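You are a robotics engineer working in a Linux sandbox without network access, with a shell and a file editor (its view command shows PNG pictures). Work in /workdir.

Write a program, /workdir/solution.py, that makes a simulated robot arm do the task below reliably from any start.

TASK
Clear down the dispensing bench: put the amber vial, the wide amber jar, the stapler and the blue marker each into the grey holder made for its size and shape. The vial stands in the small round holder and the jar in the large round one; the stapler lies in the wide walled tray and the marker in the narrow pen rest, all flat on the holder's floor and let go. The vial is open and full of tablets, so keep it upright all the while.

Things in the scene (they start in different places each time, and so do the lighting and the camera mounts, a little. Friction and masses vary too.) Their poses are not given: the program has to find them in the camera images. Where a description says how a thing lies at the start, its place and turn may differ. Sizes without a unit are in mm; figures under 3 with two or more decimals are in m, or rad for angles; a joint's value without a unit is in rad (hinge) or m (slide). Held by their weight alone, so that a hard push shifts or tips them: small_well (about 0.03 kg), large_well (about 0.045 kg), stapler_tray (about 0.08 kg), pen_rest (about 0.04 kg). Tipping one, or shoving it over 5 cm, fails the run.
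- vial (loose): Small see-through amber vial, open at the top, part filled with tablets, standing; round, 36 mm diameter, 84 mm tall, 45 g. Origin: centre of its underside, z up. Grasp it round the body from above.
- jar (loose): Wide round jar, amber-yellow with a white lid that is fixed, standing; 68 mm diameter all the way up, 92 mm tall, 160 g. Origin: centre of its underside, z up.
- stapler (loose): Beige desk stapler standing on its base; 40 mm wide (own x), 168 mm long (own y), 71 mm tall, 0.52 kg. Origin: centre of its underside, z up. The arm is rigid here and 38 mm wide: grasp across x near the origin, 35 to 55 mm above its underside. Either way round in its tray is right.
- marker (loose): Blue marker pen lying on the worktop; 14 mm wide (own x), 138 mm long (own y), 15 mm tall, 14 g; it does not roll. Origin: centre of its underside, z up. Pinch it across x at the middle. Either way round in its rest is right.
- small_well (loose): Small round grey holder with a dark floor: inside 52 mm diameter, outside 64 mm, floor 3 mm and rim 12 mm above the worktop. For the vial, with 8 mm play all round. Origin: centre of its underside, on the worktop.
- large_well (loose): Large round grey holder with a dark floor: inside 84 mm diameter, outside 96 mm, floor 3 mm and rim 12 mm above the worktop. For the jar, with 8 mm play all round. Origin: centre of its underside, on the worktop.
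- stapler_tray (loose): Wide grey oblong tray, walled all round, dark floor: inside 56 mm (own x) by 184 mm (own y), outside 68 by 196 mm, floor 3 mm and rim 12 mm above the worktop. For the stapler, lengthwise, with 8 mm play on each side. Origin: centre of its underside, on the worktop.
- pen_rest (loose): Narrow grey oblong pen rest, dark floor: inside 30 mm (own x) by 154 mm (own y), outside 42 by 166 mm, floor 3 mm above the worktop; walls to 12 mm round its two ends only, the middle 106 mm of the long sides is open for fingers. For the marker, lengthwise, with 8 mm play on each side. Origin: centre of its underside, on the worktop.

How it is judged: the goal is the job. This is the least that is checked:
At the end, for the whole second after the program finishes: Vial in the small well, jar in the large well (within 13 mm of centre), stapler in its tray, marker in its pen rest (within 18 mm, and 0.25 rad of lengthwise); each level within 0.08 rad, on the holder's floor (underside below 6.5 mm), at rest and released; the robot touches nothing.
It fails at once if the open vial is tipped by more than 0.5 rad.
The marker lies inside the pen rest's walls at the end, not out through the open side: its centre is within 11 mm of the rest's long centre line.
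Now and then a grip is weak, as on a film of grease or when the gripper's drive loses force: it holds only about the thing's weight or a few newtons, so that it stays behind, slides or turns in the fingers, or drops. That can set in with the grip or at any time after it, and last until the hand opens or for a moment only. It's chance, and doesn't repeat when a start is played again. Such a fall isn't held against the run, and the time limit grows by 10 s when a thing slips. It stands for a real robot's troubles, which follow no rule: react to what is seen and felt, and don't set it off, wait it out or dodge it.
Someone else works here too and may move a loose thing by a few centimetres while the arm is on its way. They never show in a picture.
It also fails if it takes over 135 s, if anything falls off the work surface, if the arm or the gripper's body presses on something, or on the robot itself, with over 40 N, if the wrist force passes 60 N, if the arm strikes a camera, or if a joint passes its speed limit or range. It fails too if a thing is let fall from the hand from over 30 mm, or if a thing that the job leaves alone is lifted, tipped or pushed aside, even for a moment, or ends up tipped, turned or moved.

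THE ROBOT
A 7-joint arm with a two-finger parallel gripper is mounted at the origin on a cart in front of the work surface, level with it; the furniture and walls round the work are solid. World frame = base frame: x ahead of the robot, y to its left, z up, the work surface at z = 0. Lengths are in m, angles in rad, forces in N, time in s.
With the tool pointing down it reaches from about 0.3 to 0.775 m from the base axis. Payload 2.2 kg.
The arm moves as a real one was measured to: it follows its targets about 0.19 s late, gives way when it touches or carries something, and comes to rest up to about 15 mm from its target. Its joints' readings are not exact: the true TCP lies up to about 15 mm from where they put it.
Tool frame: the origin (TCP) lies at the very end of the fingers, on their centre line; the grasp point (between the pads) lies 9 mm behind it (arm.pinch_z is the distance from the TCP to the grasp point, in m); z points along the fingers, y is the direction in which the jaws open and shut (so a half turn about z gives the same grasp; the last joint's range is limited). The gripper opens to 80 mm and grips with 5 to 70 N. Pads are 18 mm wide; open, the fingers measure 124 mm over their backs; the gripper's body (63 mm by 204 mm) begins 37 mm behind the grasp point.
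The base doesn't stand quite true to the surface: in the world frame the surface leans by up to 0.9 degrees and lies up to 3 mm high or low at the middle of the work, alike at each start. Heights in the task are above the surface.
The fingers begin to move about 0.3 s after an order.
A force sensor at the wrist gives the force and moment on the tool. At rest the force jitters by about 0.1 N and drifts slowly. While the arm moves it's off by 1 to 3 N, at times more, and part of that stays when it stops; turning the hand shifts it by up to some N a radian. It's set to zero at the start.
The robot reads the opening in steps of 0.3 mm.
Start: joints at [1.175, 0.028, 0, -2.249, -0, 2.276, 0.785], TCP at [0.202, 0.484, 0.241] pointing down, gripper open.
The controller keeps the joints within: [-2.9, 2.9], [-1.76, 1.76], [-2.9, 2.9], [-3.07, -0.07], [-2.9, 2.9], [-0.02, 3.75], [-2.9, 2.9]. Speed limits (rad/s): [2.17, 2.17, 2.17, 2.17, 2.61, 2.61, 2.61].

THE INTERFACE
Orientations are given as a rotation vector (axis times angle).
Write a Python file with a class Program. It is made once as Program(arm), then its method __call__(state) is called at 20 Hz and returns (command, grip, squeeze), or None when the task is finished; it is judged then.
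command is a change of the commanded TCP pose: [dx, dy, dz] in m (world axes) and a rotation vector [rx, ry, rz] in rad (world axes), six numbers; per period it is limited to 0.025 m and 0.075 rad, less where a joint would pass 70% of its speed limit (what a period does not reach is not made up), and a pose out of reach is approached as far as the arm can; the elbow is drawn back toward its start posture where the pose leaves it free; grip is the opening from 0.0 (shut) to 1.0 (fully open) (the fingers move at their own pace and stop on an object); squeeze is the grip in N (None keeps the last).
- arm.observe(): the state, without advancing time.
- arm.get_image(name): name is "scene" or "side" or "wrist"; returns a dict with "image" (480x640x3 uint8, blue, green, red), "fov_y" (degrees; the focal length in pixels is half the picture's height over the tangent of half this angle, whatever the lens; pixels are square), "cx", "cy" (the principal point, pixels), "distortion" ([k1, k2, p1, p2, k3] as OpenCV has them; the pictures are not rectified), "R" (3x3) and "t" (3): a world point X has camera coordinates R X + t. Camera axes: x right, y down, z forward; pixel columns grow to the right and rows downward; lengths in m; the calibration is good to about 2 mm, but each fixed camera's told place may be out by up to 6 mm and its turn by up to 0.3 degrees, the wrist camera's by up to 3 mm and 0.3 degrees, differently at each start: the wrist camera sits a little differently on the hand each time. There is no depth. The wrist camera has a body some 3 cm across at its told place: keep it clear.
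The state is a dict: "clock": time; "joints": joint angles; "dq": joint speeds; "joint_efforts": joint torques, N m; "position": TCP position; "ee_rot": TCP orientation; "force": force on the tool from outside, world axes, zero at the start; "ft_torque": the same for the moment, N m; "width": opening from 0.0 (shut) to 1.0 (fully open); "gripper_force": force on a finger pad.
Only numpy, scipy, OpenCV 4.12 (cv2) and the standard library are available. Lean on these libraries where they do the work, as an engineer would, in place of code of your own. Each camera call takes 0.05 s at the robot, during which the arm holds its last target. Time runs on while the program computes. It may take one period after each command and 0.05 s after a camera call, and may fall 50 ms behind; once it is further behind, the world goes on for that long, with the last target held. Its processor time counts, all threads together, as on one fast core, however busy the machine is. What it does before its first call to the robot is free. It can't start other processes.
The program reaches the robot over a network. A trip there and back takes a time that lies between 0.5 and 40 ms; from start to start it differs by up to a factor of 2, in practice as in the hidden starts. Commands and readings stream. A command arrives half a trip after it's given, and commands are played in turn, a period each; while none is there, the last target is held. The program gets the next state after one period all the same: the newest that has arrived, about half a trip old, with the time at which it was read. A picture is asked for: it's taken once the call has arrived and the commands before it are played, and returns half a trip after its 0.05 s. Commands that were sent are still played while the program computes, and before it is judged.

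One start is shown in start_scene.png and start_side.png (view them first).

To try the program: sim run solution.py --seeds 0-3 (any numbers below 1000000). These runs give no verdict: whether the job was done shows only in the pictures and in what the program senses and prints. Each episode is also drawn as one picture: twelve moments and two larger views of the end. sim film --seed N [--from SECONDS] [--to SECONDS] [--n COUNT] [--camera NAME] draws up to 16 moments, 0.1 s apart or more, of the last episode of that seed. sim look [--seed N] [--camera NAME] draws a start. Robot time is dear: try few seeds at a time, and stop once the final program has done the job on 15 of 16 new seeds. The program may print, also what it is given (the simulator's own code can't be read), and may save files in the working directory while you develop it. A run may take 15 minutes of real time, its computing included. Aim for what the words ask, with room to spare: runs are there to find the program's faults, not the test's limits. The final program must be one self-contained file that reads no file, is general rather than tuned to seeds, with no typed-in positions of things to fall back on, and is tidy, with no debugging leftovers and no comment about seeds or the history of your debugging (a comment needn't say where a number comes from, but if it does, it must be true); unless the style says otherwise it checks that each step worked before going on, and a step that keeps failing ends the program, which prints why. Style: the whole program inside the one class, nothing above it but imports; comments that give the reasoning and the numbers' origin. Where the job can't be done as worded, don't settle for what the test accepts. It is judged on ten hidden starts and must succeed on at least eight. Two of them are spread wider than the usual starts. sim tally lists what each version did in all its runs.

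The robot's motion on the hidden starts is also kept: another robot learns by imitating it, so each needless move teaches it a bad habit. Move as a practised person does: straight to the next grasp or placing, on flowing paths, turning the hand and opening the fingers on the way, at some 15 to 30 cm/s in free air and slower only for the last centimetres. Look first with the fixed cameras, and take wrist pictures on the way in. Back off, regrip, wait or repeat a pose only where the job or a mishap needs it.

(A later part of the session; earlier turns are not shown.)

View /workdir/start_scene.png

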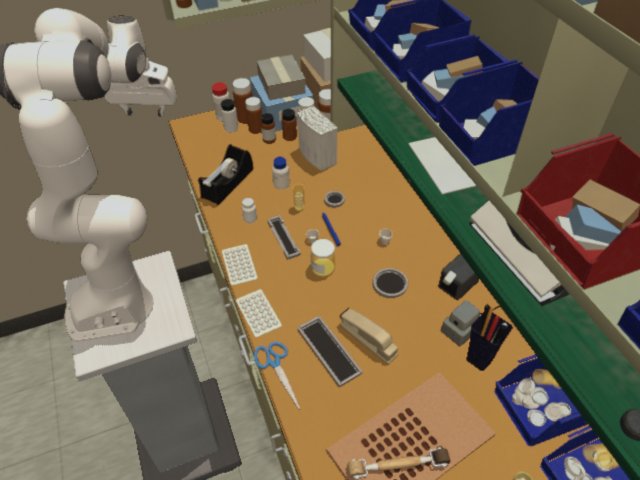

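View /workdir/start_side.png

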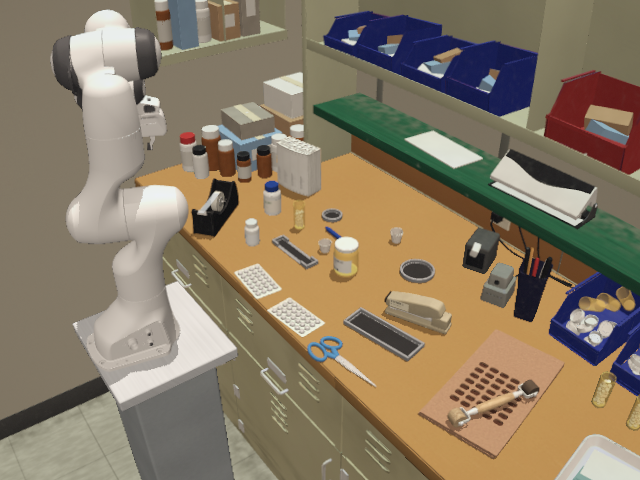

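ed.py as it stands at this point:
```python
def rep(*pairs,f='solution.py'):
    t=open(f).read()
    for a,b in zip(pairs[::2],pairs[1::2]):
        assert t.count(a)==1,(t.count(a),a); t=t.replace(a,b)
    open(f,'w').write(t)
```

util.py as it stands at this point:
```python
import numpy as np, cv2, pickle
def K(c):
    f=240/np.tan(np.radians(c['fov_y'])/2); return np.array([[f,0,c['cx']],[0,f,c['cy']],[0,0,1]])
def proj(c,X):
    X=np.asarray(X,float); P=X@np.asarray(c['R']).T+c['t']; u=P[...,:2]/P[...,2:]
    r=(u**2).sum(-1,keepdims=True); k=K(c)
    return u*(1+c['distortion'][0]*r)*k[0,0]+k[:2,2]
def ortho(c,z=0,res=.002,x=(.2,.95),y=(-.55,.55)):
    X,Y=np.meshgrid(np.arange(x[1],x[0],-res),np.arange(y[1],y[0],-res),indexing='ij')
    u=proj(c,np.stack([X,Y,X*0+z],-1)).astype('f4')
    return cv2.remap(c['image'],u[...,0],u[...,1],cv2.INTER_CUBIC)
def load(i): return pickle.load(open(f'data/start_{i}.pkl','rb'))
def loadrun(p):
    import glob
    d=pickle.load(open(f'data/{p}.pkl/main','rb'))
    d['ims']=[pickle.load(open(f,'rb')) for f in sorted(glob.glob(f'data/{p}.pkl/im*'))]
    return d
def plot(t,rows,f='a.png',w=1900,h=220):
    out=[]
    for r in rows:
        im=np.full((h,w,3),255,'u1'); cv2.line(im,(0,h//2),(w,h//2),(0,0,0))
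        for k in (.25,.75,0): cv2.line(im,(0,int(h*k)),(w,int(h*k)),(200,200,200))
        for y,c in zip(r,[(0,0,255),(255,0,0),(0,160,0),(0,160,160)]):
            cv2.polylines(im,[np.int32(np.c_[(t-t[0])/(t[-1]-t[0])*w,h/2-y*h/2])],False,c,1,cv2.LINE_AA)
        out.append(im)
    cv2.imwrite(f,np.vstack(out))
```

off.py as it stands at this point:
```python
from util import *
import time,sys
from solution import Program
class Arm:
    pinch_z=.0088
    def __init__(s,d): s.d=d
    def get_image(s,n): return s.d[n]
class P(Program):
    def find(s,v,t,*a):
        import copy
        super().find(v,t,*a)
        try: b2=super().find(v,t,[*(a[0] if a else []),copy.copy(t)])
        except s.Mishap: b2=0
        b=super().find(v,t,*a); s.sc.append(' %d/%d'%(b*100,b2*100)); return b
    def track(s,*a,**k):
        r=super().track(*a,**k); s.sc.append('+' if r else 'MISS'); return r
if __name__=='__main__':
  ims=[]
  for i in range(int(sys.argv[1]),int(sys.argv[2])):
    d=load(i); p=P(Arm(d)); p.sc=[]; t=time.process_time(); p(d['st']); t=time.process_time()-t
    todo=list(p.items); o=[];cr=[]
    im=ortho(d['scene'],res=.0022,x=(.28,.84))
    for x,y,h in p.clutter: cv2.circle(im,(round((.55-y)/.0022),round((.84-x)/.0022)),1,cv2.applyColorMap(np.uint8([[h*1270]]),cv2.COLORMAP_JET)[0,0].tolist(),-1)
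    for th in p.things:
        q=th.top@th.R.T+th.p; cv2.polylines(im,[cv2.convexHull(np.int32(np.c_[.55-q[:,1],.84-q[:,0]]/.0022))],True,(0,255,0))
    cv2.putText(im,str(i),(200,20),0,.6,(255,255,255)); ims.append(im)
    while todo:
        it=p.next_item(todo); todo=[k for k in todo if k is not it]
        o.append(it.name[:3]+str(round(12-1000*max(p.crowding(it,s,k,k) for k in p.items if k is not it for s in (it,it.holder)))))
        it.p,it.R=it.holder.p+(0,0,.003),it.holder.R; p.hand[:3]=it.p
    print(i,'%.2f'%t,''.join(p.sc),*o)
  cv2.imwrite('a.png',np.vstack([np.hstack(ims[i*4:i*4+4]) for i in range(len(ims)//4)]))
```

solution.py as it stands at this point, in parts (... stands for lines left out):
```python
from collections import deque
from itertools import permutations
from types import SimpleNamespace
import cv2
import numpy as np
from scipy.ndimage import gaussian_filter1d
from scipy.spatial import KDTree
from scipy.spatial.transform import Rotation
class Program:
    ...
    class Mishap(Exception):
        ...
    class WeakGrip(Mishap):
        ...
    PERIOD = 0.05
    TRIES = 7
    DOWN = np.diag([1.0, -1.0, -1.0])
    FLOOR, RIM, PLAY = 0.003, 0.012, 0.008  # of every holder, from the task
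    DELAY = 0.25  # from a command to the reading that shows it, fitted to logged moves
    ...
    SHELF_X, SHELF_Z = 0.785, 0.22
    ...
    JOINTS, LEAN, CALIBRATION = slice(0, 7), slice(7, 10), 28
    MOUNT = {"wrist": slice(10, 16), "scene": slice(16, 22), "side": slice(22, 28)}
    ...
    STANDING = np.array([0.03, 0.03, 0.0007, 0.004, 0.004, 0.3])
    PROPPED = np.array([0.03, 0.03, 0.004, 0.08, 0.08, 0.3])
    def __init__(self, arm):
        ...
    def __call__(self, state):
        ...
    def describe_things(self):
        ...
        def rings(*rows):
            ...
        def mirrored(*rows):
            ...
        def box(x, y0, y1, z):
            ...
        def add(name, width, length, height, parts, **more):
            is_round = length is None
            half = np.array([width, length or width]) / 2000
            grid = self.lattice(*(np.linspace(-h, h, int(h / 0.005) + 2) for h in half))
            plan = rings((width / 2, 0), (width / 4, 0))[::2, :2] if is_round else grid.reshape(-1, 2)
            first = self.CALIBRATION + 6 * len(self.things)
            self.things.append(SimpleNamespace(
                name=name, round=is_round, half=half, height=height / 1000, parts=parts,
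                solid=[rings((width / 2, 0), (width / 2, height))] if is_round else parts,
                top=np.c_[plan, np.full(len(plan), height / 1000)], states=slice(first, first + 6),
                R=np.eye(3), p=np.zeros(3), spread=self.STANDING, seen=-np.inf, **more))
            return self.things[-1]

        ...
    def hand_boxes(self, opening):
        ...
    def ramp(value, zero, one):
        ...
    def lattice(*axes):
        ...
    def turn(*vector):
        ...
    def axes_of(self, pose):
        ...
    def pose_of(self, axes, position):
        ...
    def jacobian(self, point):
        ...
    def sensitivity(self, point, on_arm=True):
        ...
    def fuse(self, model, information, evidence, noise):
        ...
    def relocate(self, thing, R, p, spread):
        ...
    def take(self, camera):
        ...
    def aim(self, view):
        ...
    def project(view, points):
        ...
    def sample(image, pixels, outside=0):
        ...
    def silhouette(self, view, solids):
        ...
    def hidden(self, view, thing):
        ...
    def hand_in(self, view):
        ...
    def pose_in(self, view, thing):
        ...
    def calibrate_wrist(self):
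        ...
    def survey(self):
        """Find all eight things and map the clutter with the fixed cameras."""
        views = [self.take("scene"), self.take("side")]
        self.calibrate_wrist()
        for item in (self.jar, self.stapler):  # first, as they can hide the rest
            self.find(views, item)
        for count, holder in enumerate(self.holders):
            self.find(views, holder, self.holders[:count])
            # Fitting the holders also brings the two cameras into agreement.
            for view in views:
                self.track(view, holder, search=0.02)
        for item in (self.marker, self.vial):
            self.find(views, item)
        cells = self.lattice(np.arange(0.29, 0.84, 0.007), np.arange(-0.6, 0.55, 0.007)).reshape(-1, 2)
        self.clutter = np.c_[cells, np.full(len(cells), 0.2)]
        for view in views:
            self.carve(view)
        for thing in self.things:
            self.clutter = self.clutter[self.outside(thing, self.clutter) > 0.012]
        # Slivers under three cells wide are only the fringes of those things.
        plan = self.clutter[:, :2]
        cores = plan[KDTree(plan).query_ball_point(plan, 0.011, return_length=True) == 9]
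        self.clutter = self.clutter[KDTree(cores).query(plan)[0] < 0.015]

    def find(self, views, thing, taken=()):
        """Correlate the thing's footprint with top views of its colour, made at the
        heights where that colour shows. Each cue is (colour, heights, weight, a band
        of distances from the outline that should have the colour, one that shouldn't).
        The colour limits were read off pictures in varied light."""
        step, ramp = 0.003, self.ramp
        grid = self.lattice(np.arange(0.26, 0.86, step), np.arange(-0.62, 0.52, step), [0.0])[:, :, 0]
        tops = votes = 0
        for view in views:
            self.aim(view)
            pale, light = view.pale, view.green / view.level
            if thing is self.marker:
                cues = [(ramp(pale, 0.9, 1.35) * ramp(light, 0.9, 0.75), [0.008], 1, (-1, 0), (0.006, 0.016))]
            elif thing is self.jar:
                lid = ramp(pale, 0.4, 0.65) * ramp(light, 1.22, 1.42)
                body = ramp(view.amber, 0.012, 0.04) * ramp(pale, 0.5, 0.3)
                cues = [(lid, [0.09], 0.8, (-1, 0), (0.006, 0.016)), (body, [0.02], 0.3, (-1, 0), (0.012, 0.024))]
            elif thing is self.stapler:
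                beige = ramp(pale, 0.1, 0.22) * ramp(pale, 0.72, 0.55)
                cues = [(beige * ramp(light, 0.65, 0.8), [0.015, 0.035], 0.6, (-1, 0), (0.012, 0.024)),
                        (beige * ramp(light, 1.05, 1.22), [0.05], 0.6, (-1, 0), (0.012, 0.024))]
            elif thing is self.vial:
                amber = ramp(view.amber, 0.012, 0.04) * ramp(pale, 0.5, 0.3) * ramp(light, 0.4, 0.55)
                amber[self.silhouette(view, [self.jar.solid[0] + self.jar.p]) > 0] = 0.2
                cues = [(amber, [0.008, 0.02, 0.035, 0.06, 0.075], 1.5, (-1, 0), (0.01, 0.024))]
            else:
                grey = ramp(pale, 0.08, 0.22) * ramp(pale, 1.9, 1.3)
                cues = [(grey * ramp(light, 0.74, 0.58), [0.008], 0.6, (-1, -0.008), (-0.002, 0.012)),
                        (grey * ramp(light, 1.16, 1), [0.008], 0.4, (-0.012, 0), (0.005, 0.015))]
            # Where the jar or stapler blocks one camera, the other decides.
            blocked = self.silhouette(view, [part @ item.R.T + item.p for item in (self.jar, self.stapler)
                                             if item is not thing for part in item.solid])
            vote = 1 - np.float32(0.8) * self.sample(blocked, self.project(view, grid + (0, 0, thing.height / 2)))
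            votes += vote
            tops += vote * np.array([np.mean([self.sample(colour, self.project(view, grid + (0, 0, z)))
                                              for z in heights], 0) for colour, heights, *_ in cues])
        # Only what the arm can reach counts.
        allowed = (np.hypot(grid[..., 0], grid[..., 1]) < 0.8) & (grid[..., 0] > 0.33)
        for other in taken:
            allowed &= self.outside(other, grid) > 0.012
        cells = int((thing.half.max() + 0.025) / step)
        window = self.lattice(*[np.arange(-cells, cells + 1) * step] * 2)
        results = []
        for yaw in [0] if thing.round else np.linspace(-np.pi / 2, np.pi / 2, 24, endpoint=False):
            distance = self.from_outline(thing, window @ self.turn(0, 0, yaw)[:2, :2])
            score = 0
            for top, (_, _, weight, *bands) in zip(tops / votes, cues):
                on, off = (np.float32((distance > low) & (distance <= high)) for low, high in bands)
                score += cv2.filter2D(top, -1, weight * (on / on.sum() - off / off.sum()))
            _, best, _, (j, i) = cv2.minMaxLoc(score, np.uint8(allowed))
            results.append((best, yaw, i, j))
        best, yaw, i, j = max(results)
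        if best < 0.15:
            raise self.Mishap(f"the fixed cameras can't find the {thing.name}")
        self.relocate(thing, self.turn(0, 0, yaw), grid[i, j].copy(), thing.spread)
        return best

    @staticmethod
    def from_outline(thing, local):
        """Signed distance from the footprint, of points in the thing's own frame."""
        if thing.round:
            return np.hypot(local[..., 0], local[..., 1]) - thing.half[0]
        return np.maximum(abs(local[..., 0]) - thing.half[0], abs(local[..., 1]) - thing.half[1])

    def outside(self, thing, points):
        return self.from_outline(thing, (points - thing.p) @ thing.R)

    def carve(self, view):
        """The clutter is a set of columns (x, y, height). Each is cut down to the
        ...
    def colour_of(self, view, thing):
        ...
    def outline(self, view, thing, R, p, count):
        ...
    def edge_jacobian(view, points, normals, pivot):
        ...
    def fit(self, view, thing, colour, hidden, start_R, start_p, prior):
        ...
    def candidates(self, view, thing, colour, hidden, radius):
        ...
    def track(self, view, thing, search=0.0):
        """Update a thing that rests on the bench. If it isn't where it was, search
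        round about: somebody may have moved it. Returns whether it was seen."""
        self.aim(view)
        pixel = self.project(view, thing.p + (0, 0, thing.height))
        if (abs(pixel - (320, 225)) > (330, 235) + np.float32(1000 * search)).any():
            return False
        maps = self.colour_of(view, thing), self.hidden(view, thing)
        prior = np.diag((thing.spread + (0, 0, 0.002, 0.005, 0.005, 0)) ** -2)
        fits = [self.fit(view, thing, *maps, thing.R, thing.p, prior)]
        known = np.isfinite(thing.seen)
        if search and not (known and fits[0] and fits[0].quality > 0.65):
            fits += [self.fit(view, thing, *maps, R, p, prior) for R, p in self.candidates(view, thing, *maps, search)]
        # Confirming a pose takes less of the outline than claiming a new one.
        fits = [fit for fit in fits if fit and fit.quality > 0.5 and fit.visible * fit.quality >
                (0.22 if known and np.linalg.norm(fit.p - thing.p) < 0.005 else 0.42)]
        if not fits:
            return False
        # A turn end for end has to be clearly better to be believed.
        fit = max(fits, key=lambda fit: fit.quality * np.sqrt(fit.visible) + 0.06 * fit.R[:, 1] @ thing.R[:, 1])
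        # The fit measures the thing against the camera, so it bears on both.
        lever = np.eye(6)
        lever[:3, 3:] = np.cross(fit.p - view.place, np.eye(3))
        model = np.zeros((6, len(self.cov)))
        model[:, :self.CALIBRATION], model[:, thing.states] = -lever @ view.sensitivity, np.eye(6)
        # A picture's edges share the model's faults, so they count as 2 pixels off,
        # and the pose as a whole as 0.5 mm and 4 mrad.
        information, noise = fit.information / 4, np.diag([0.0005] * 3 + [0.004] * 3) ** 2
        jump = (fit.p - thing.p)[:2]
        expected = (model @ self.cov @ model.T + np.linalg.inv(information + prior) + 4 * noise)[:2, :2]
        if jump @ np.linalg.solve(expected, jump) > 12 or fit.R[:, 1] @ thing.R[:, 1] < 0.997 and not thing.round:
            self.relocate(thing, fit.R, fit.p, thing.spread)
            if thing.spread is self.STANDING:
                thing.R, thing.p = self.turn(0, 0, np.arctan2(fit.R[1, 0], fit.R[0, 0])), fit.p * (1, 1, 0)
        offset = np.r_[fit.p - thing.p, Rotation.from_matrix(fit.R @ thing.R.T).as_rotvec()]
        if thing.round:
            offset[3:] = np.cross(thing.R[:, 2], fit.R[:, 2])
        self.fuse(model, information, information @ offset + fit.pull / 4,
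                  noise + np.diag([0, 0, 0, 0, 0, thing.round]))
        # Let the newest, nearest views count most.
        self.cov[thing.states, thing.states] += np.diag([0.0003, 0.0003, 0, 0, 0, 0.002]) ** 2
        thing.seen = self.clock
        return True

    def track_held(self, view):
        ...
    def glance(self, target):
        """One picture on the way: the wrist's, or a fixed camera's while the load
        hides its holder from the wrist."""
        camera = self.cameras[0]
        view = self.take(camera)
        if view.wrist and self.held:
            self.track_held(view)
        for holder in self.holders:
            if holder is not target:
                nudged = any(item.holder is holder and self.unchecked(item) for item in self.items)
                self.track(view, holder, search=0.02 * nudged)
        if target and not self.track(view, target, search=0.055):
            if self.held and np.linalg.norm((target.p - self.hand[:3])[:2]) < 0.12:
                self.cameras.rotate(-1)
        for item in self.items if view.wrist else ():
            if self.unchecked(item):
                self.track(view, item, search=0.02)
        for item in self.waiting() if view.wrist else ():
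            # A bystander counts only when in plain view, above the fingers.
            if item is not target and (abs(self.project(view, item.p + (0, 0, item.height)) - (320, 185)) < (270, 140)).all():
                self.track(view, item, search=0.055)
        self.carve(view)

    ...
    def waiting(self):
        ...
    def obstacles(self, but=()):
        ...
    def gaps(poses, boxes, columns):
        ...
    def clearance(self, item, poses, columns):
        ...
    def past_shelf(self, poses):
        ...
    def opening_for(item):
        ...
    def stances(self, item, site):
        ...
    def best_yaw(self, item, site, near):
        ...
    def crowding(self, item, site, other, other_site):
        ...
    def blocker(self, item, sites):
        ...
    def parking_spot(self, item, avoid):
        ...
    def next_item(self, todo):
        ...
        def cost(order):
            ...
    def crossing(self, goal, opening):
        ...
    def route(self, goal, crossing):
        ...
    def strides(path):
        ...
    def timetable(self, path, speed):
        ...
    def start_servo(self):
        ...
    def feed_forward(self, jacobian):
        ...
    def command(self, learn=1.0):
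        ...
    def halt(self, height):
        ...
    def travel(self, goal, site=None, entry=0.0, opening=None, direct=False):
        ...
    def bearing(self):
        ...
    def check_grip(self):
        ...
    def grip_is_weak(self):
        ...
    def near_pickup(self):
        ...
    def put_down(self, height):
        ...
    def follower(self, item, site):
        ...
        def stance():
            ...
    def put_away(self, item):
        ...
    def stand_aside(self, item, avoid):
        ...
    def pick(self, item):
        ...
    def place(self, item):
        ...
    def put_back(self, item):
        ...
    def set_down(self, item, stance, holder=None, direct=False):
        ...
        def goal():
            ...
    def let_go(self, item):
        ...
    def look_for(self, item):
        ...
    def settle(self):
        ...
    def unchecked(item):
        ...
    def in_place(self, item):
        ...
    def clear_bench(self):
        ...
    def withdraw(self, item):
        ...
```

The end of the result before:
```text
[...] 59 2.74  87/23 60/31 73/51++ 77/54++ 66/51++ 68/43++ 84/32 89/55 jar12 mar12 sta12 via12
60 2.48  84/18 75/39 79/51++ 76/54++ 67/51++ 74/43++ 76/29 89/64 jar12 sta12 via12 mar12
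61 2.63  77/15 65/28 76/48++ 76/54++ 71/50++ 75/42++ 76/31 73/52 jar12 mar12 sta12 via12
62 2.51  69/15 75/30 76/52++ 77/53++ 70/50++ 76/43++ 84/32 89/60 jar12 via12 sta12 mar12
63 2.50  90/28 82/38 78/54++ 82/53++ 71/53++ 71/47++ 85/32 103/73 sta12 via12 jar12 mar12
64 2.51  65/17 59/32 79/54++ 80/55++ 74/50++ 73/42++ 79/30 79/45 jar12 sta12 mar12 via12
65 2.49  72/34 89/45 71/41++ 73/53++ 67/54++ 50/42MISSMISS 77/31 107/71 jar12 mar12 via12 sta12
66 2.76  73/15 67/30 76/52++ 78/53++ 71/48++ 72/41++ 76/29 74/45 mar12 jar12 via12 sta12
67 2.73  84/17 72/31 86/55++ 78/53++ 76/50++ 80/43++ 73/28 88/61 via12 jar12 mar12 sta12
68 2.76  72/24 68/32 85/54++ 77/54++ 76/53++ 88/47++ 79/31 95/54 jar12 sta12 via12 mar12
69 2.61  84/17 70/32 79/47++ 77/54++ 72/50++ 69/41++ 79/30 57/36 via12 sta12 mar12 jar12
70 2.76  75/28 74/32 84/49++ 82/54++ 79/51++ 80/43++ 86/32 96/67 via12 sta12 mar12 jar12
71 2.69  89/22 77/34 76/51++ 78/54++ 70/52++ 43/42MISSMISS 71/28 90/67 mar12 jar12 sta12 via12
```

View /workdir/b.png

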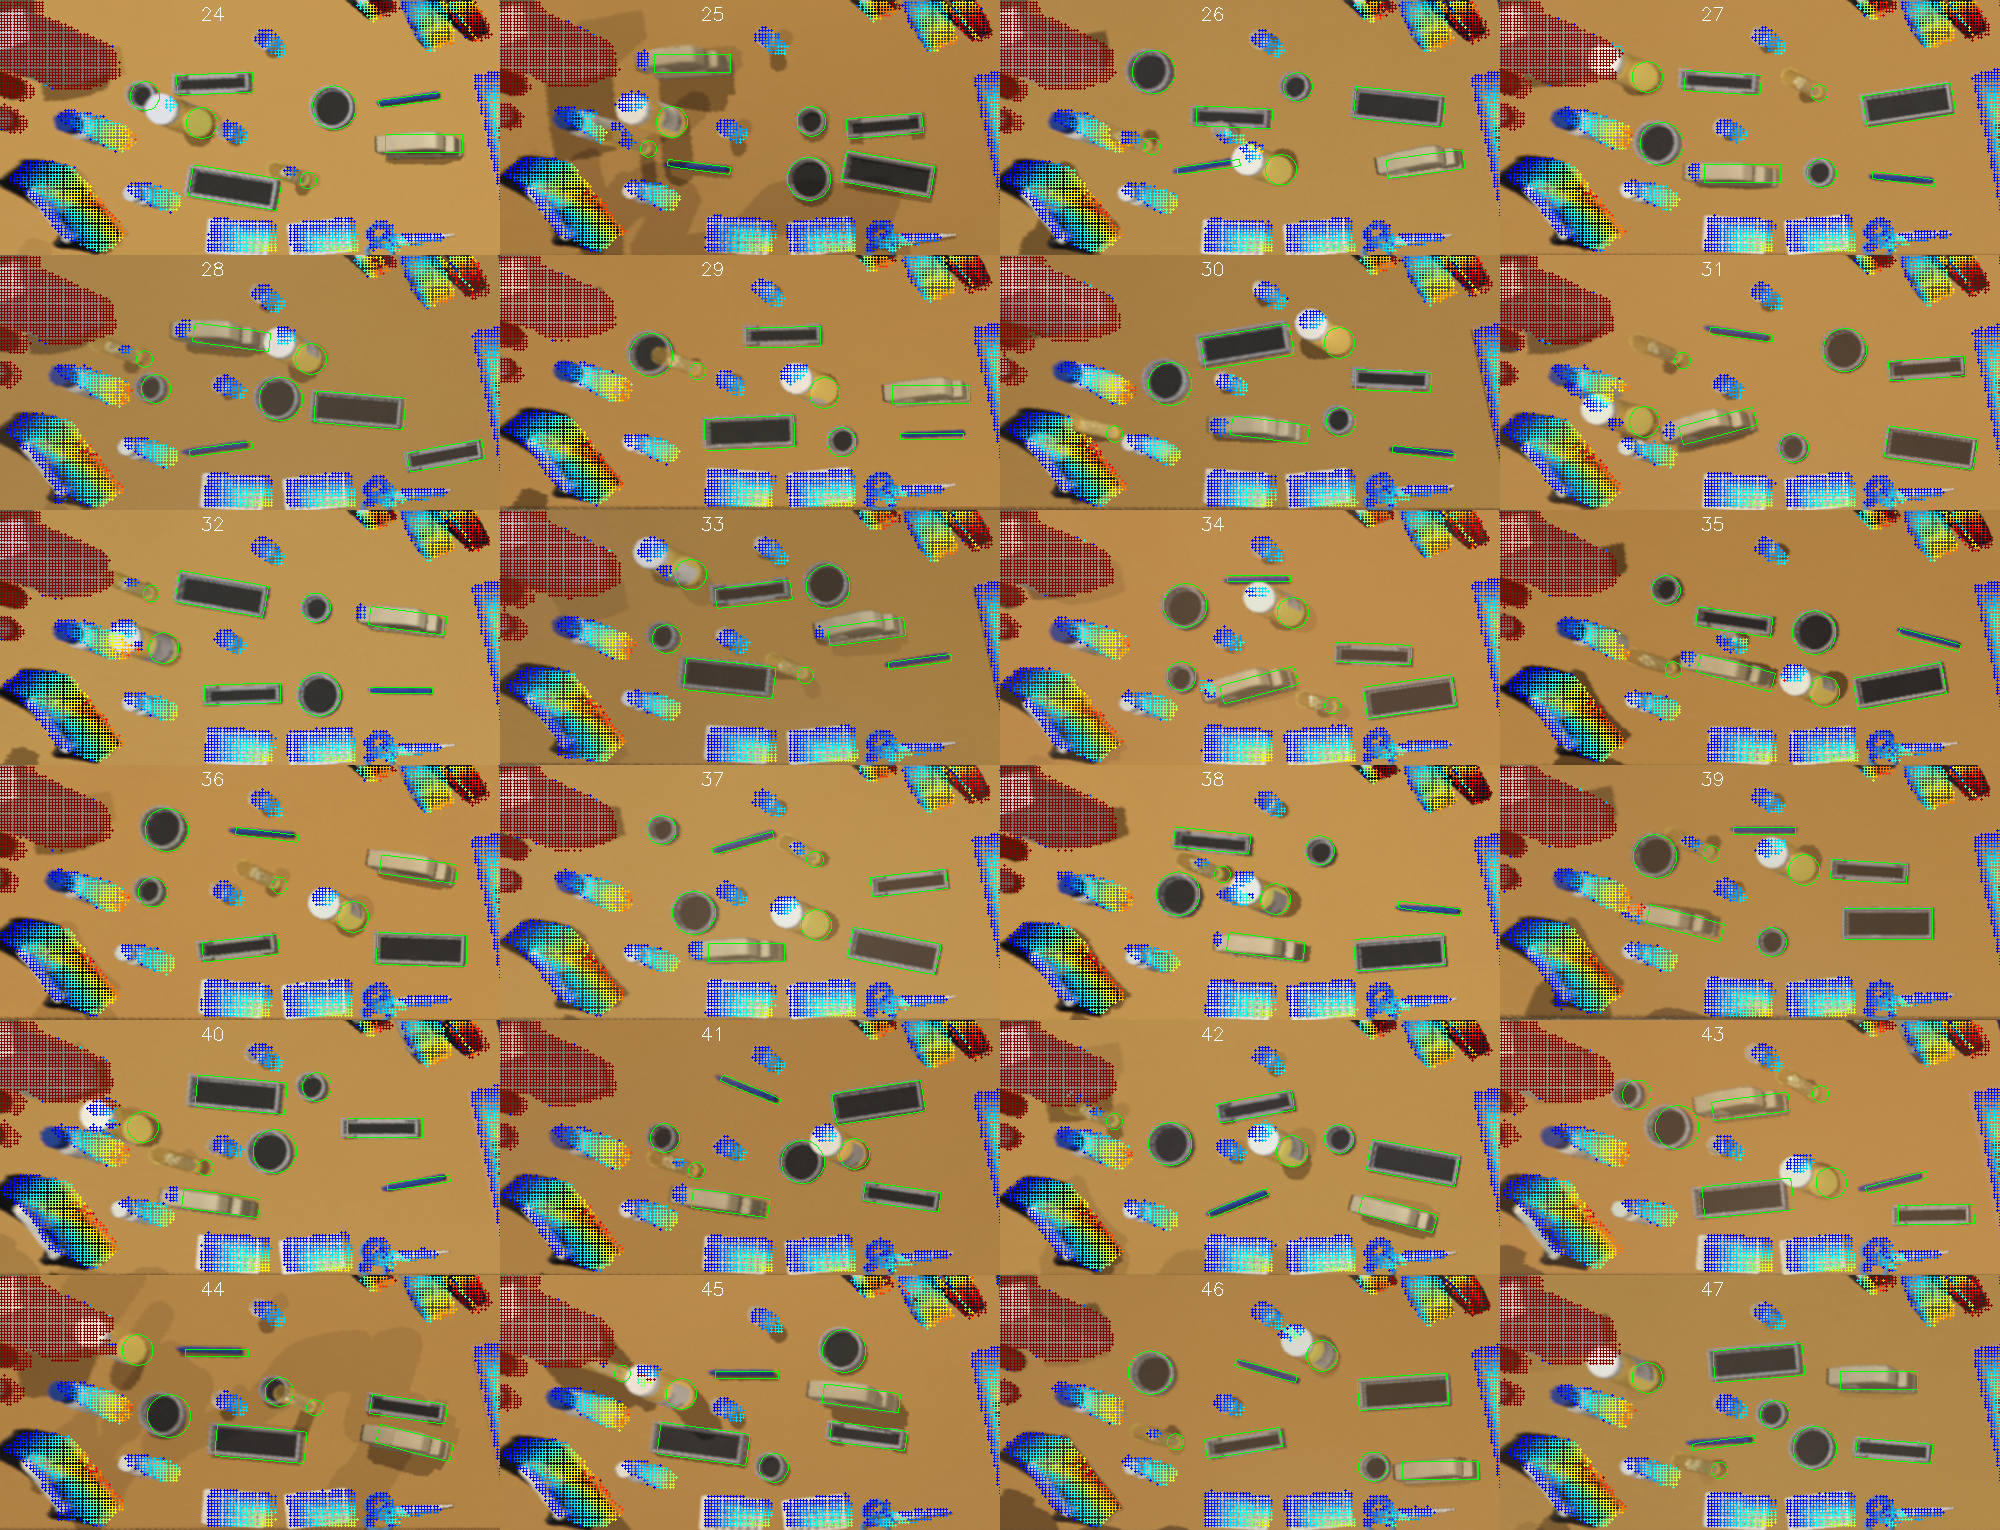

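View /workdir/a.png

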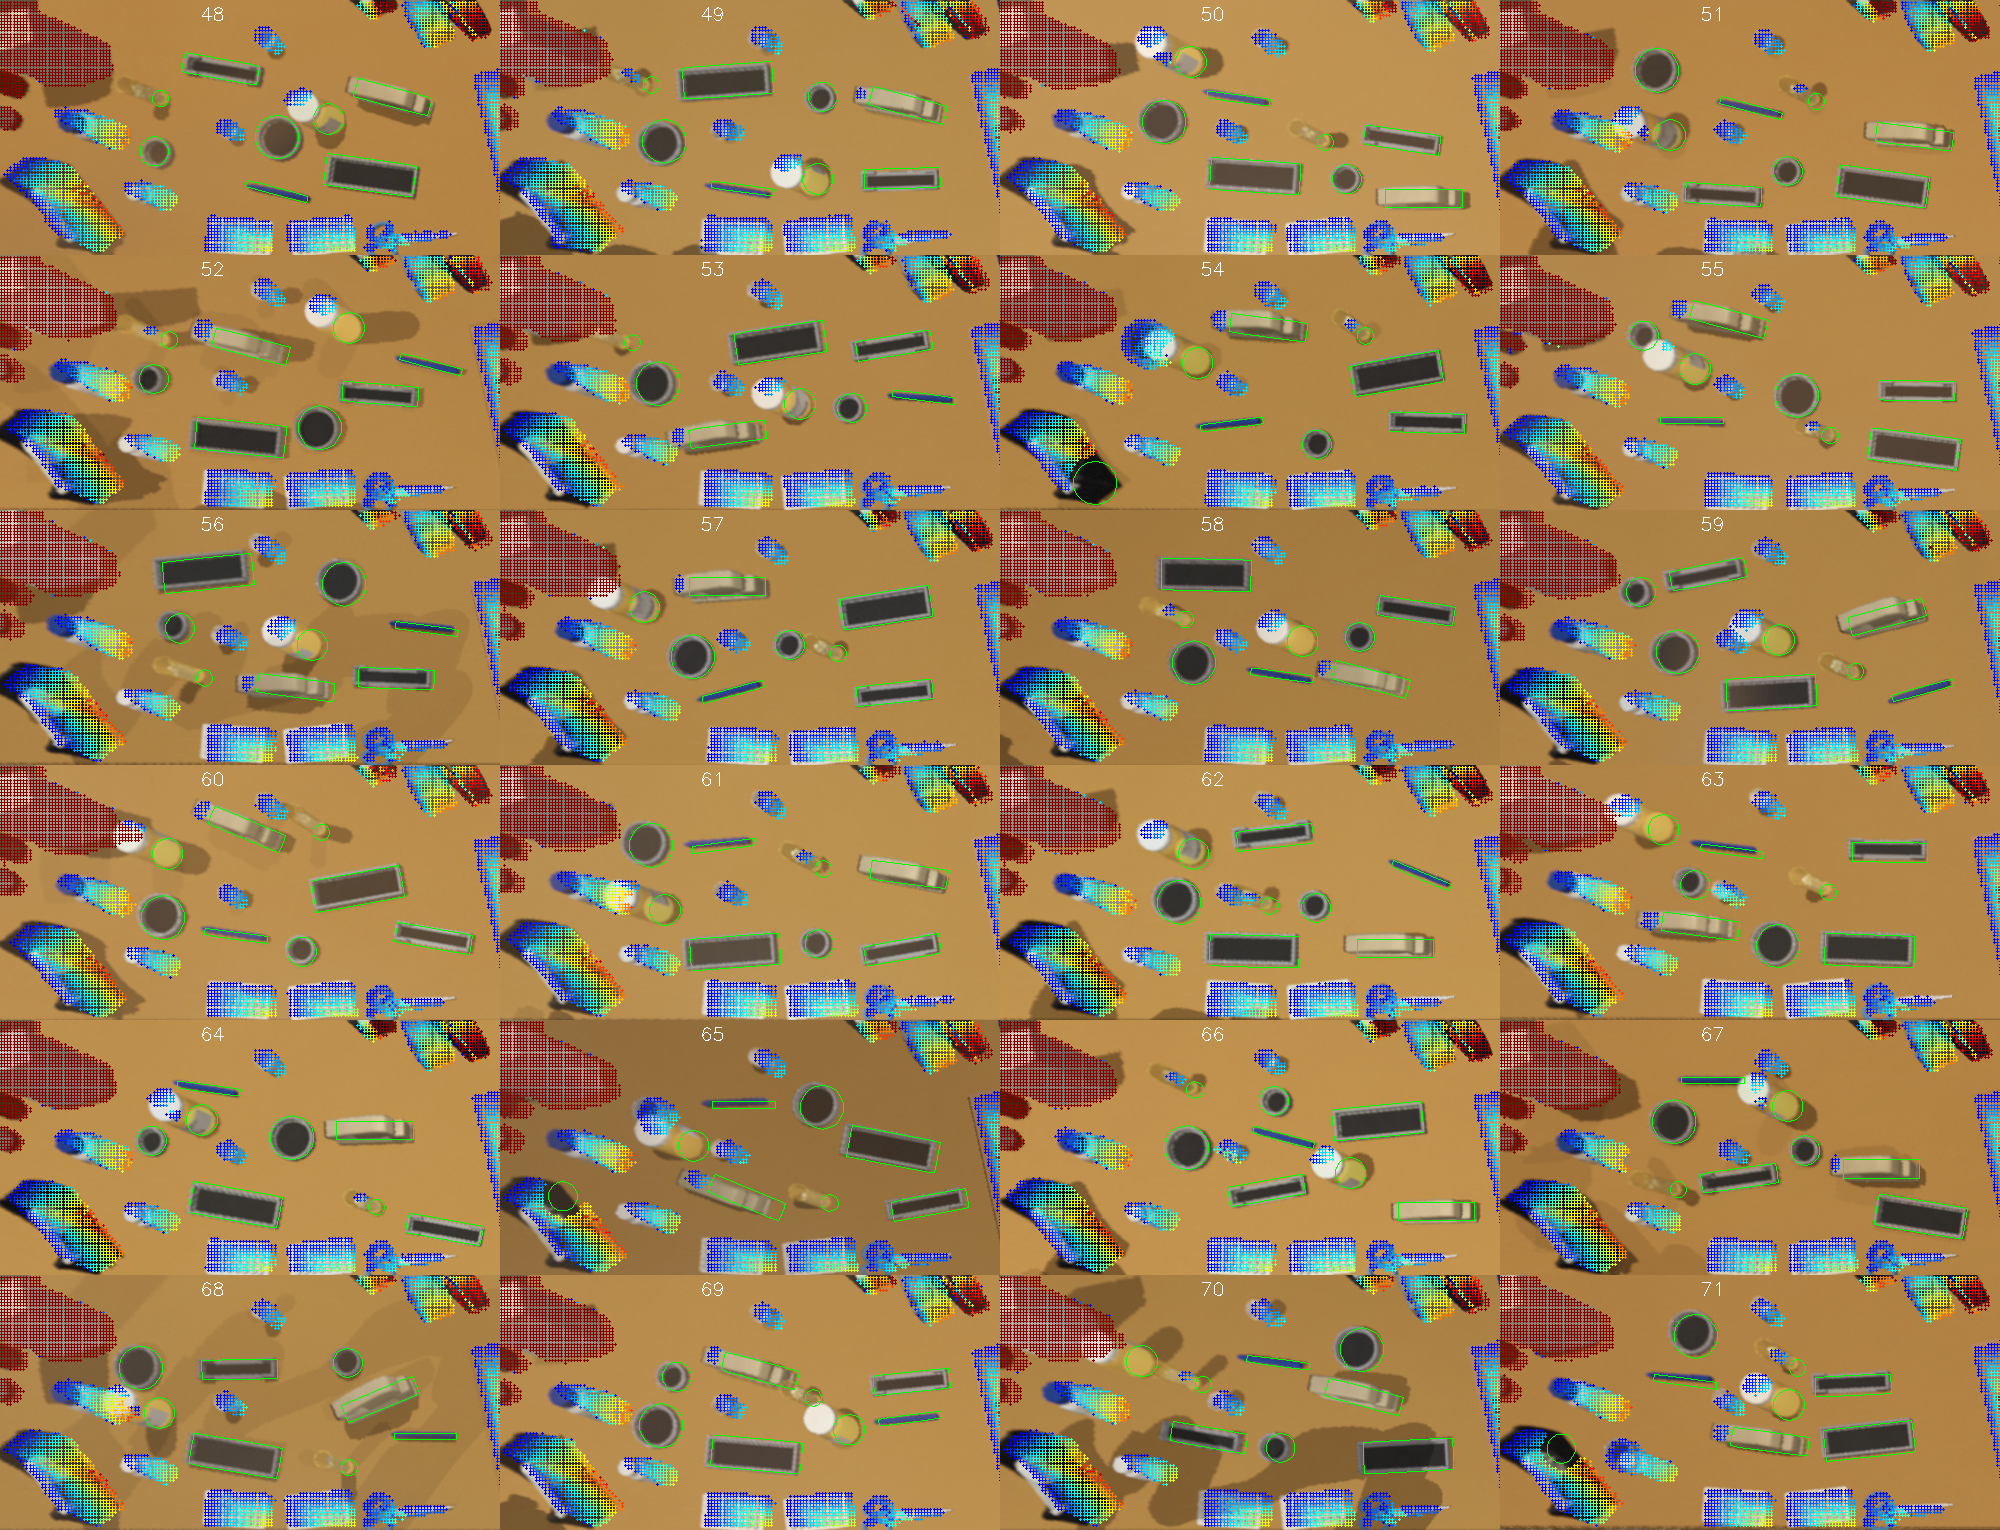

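```bash
cd /workdir; python3 - <<'E'
from ed import rep
rep('seen=-np.inf, **more','seen=-np.inf, sure=False, **more',
'''        cells = self.lattice(np.arange(0.29, 0.84, 0.007), np.arange(-0.6, 0.55, 0.007)).reshape(-1, 2)
        self.clutter = np.c_[cells, np.full(len(cells), 0.2)]
        for view in views:
            self.carve(view)
        for thing in self.things:
            self.clutter = self.clutter[self.outside(thing, self.clutter) > 0.012]
''','''        for view in views:
            self.carve(view)
''','''        self.calibrate_wrist()
''','''        self.calibrate_wrist()
        cells = self.lattice(np.arange(0.29, 0.84, 0.007), np.arange(-0.6, 0.55, 0.007)).reshape(-1, 2)
        self.clutter = np.c_[cells, np.full(len(cells), 0.2)]
''','''        for item in (self.jar, self.stapler):  # first, as they can hide the rest
            self.find(views, item)
        for count, holder in enumerate(self.holders):
            self.find(views, holder, self.holders[:count])
            # Fitting the holders also brings the two cameras into agreement.
            for view in views:
                self.track(view, holder, search=0.02)
        for item in (self.marker, self.vial):
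            self.find(views, item)
''','''        # First those that can hide the rest, then the holders, whose outlines bring the
        # two cameras into agreement for the slender things.
        for thing in (self.jar, self.stapler, *self.holders, self.marker, self.vial):
            self.find(views, thing)
''','fringes of those things','fringes of the known things','def find(self, views, thing, taken=()):','def find(self, views, thing):',
'''        for other in taken:
            allowed &= self.outside(other, grid) > 0.012
''','''        tops /= votes
        is_holder = any(thing is holder for holder in self.holders)
        if is_holder:
            # A dark patch half as large again as the tray is some piece of clutter.
            _, labels, stats, _ = cv2.connectedComponentsWithStats(np.uint8(tops[0] > 0.4))
            large = (stats[labels, cv2.CC_STAT_AREA] * step ** 2 > 0.02) & (labels > 0)
            allowed &= cv2.dilate(np.uint8(large), np.ones((7, 7))) == 0
            for other in self.holders:
                if other.sure and other is not thing:
                    allowed &= self.outside(other, grid) > 0.012
''','zip(tops / votes, cues)','zip(tops, cues)',
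'''        if best < 0.15:
            raise self.Mishap(f"the fixed cameras can't find the {thing.name}")
        self.relocate(thing, self.turn(0, 0, yaw), grid[i, j].copy(), thing.spread)
        return best
''','''        self.relocate(thing, self.turn(0, 0, yaw), grid[i, j].copy(), thing.spread)
        # Something half hidden stays a guess. A holder must also fit its outline; an
        # item in plain view scores over 0.5, and other things at most some 0.45.
        if is_holder:
            for view in views:
                self.track(view, thing, search=0.02)
        elif best > 0.48:
            self.confirm(thing)
        return best

    def confirm(self, thing):
        if not thing.sure:
            thing.sure = True
            self.clutter = self.clutter[self.outside(thing, self.clutter) > 0.012]
''',
'''        thing.seen = self.clock
''','''        thing.seen = self.clock
        self.confirm(thing)
''',
'self.track(view, holder, search=0.02 * nudged)','self.track(view, holder, search=0.02 * nudged if holder.sure else 0.04)')
rep("""        super().find(v,t,*a)
        try: b2=super().find(v,t,[*(a[0] if a else []),copy.copy(t)])
        except s.Mishap: b2=0
""","","' %d/%d'%(b*100,b2*100)","'%d%s '%(b*100,'' if t.sure else '???')",f='off.py')
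rep("range(int(sys.argv[1]),int(sys.argv[2]))","eval(sys.argv[1])",f='off.py')
E
export OPENBLAS_NUM_THREADS=1; python3 off.py 'range(72)' | grep -E 'MISS|\?'; python3 off.py '[54,65,71,55]'; python3 - <<'E'
from util import *
a=cv2.imread('a.png')
r=[np.hstack([cv2.resize(load(i)[n]['image'][v:v+100,215:340],None,fx=4,fy=4,interpolation=cv2.INTER_CUBIC) for i in (54,65,71,55)]) for n,v in (('scene',160),('side',175))]
cv2.imwrite('a.png',np.vstack([a]+r))
E
```

View /workdir/a.png

```text
44 0.96 85 73 ++85 ++79 ++81 +MISS54 75 95  jar12 sta12 via12 mar12
55 1.02 78 63 ++81 ++71 ++66 +MISS42 66 82  jar12 mar12 via12 sta12
65 1.02 72 89 ++71 ++73 ++67 +MISS26 77 107  jar12 mar12 via12 sta12
54 0.91 88 66 ++80 ++51 ++79 ++81 82 90  jar12 mar12 via12 sta12
65 0.90 72 89 ++71 ++73 ++67 +MISS26 77 107  jar12 mar12 via12 sta12
71 0.90 89 77 ++76 ++78 ++70 ++34 71 90  mar12 jar12 sta12 via12
55 0.92 78 63 ++81 ++71 ++66 +MISS42 66 82  jar12 mar12 via12 sta12
```

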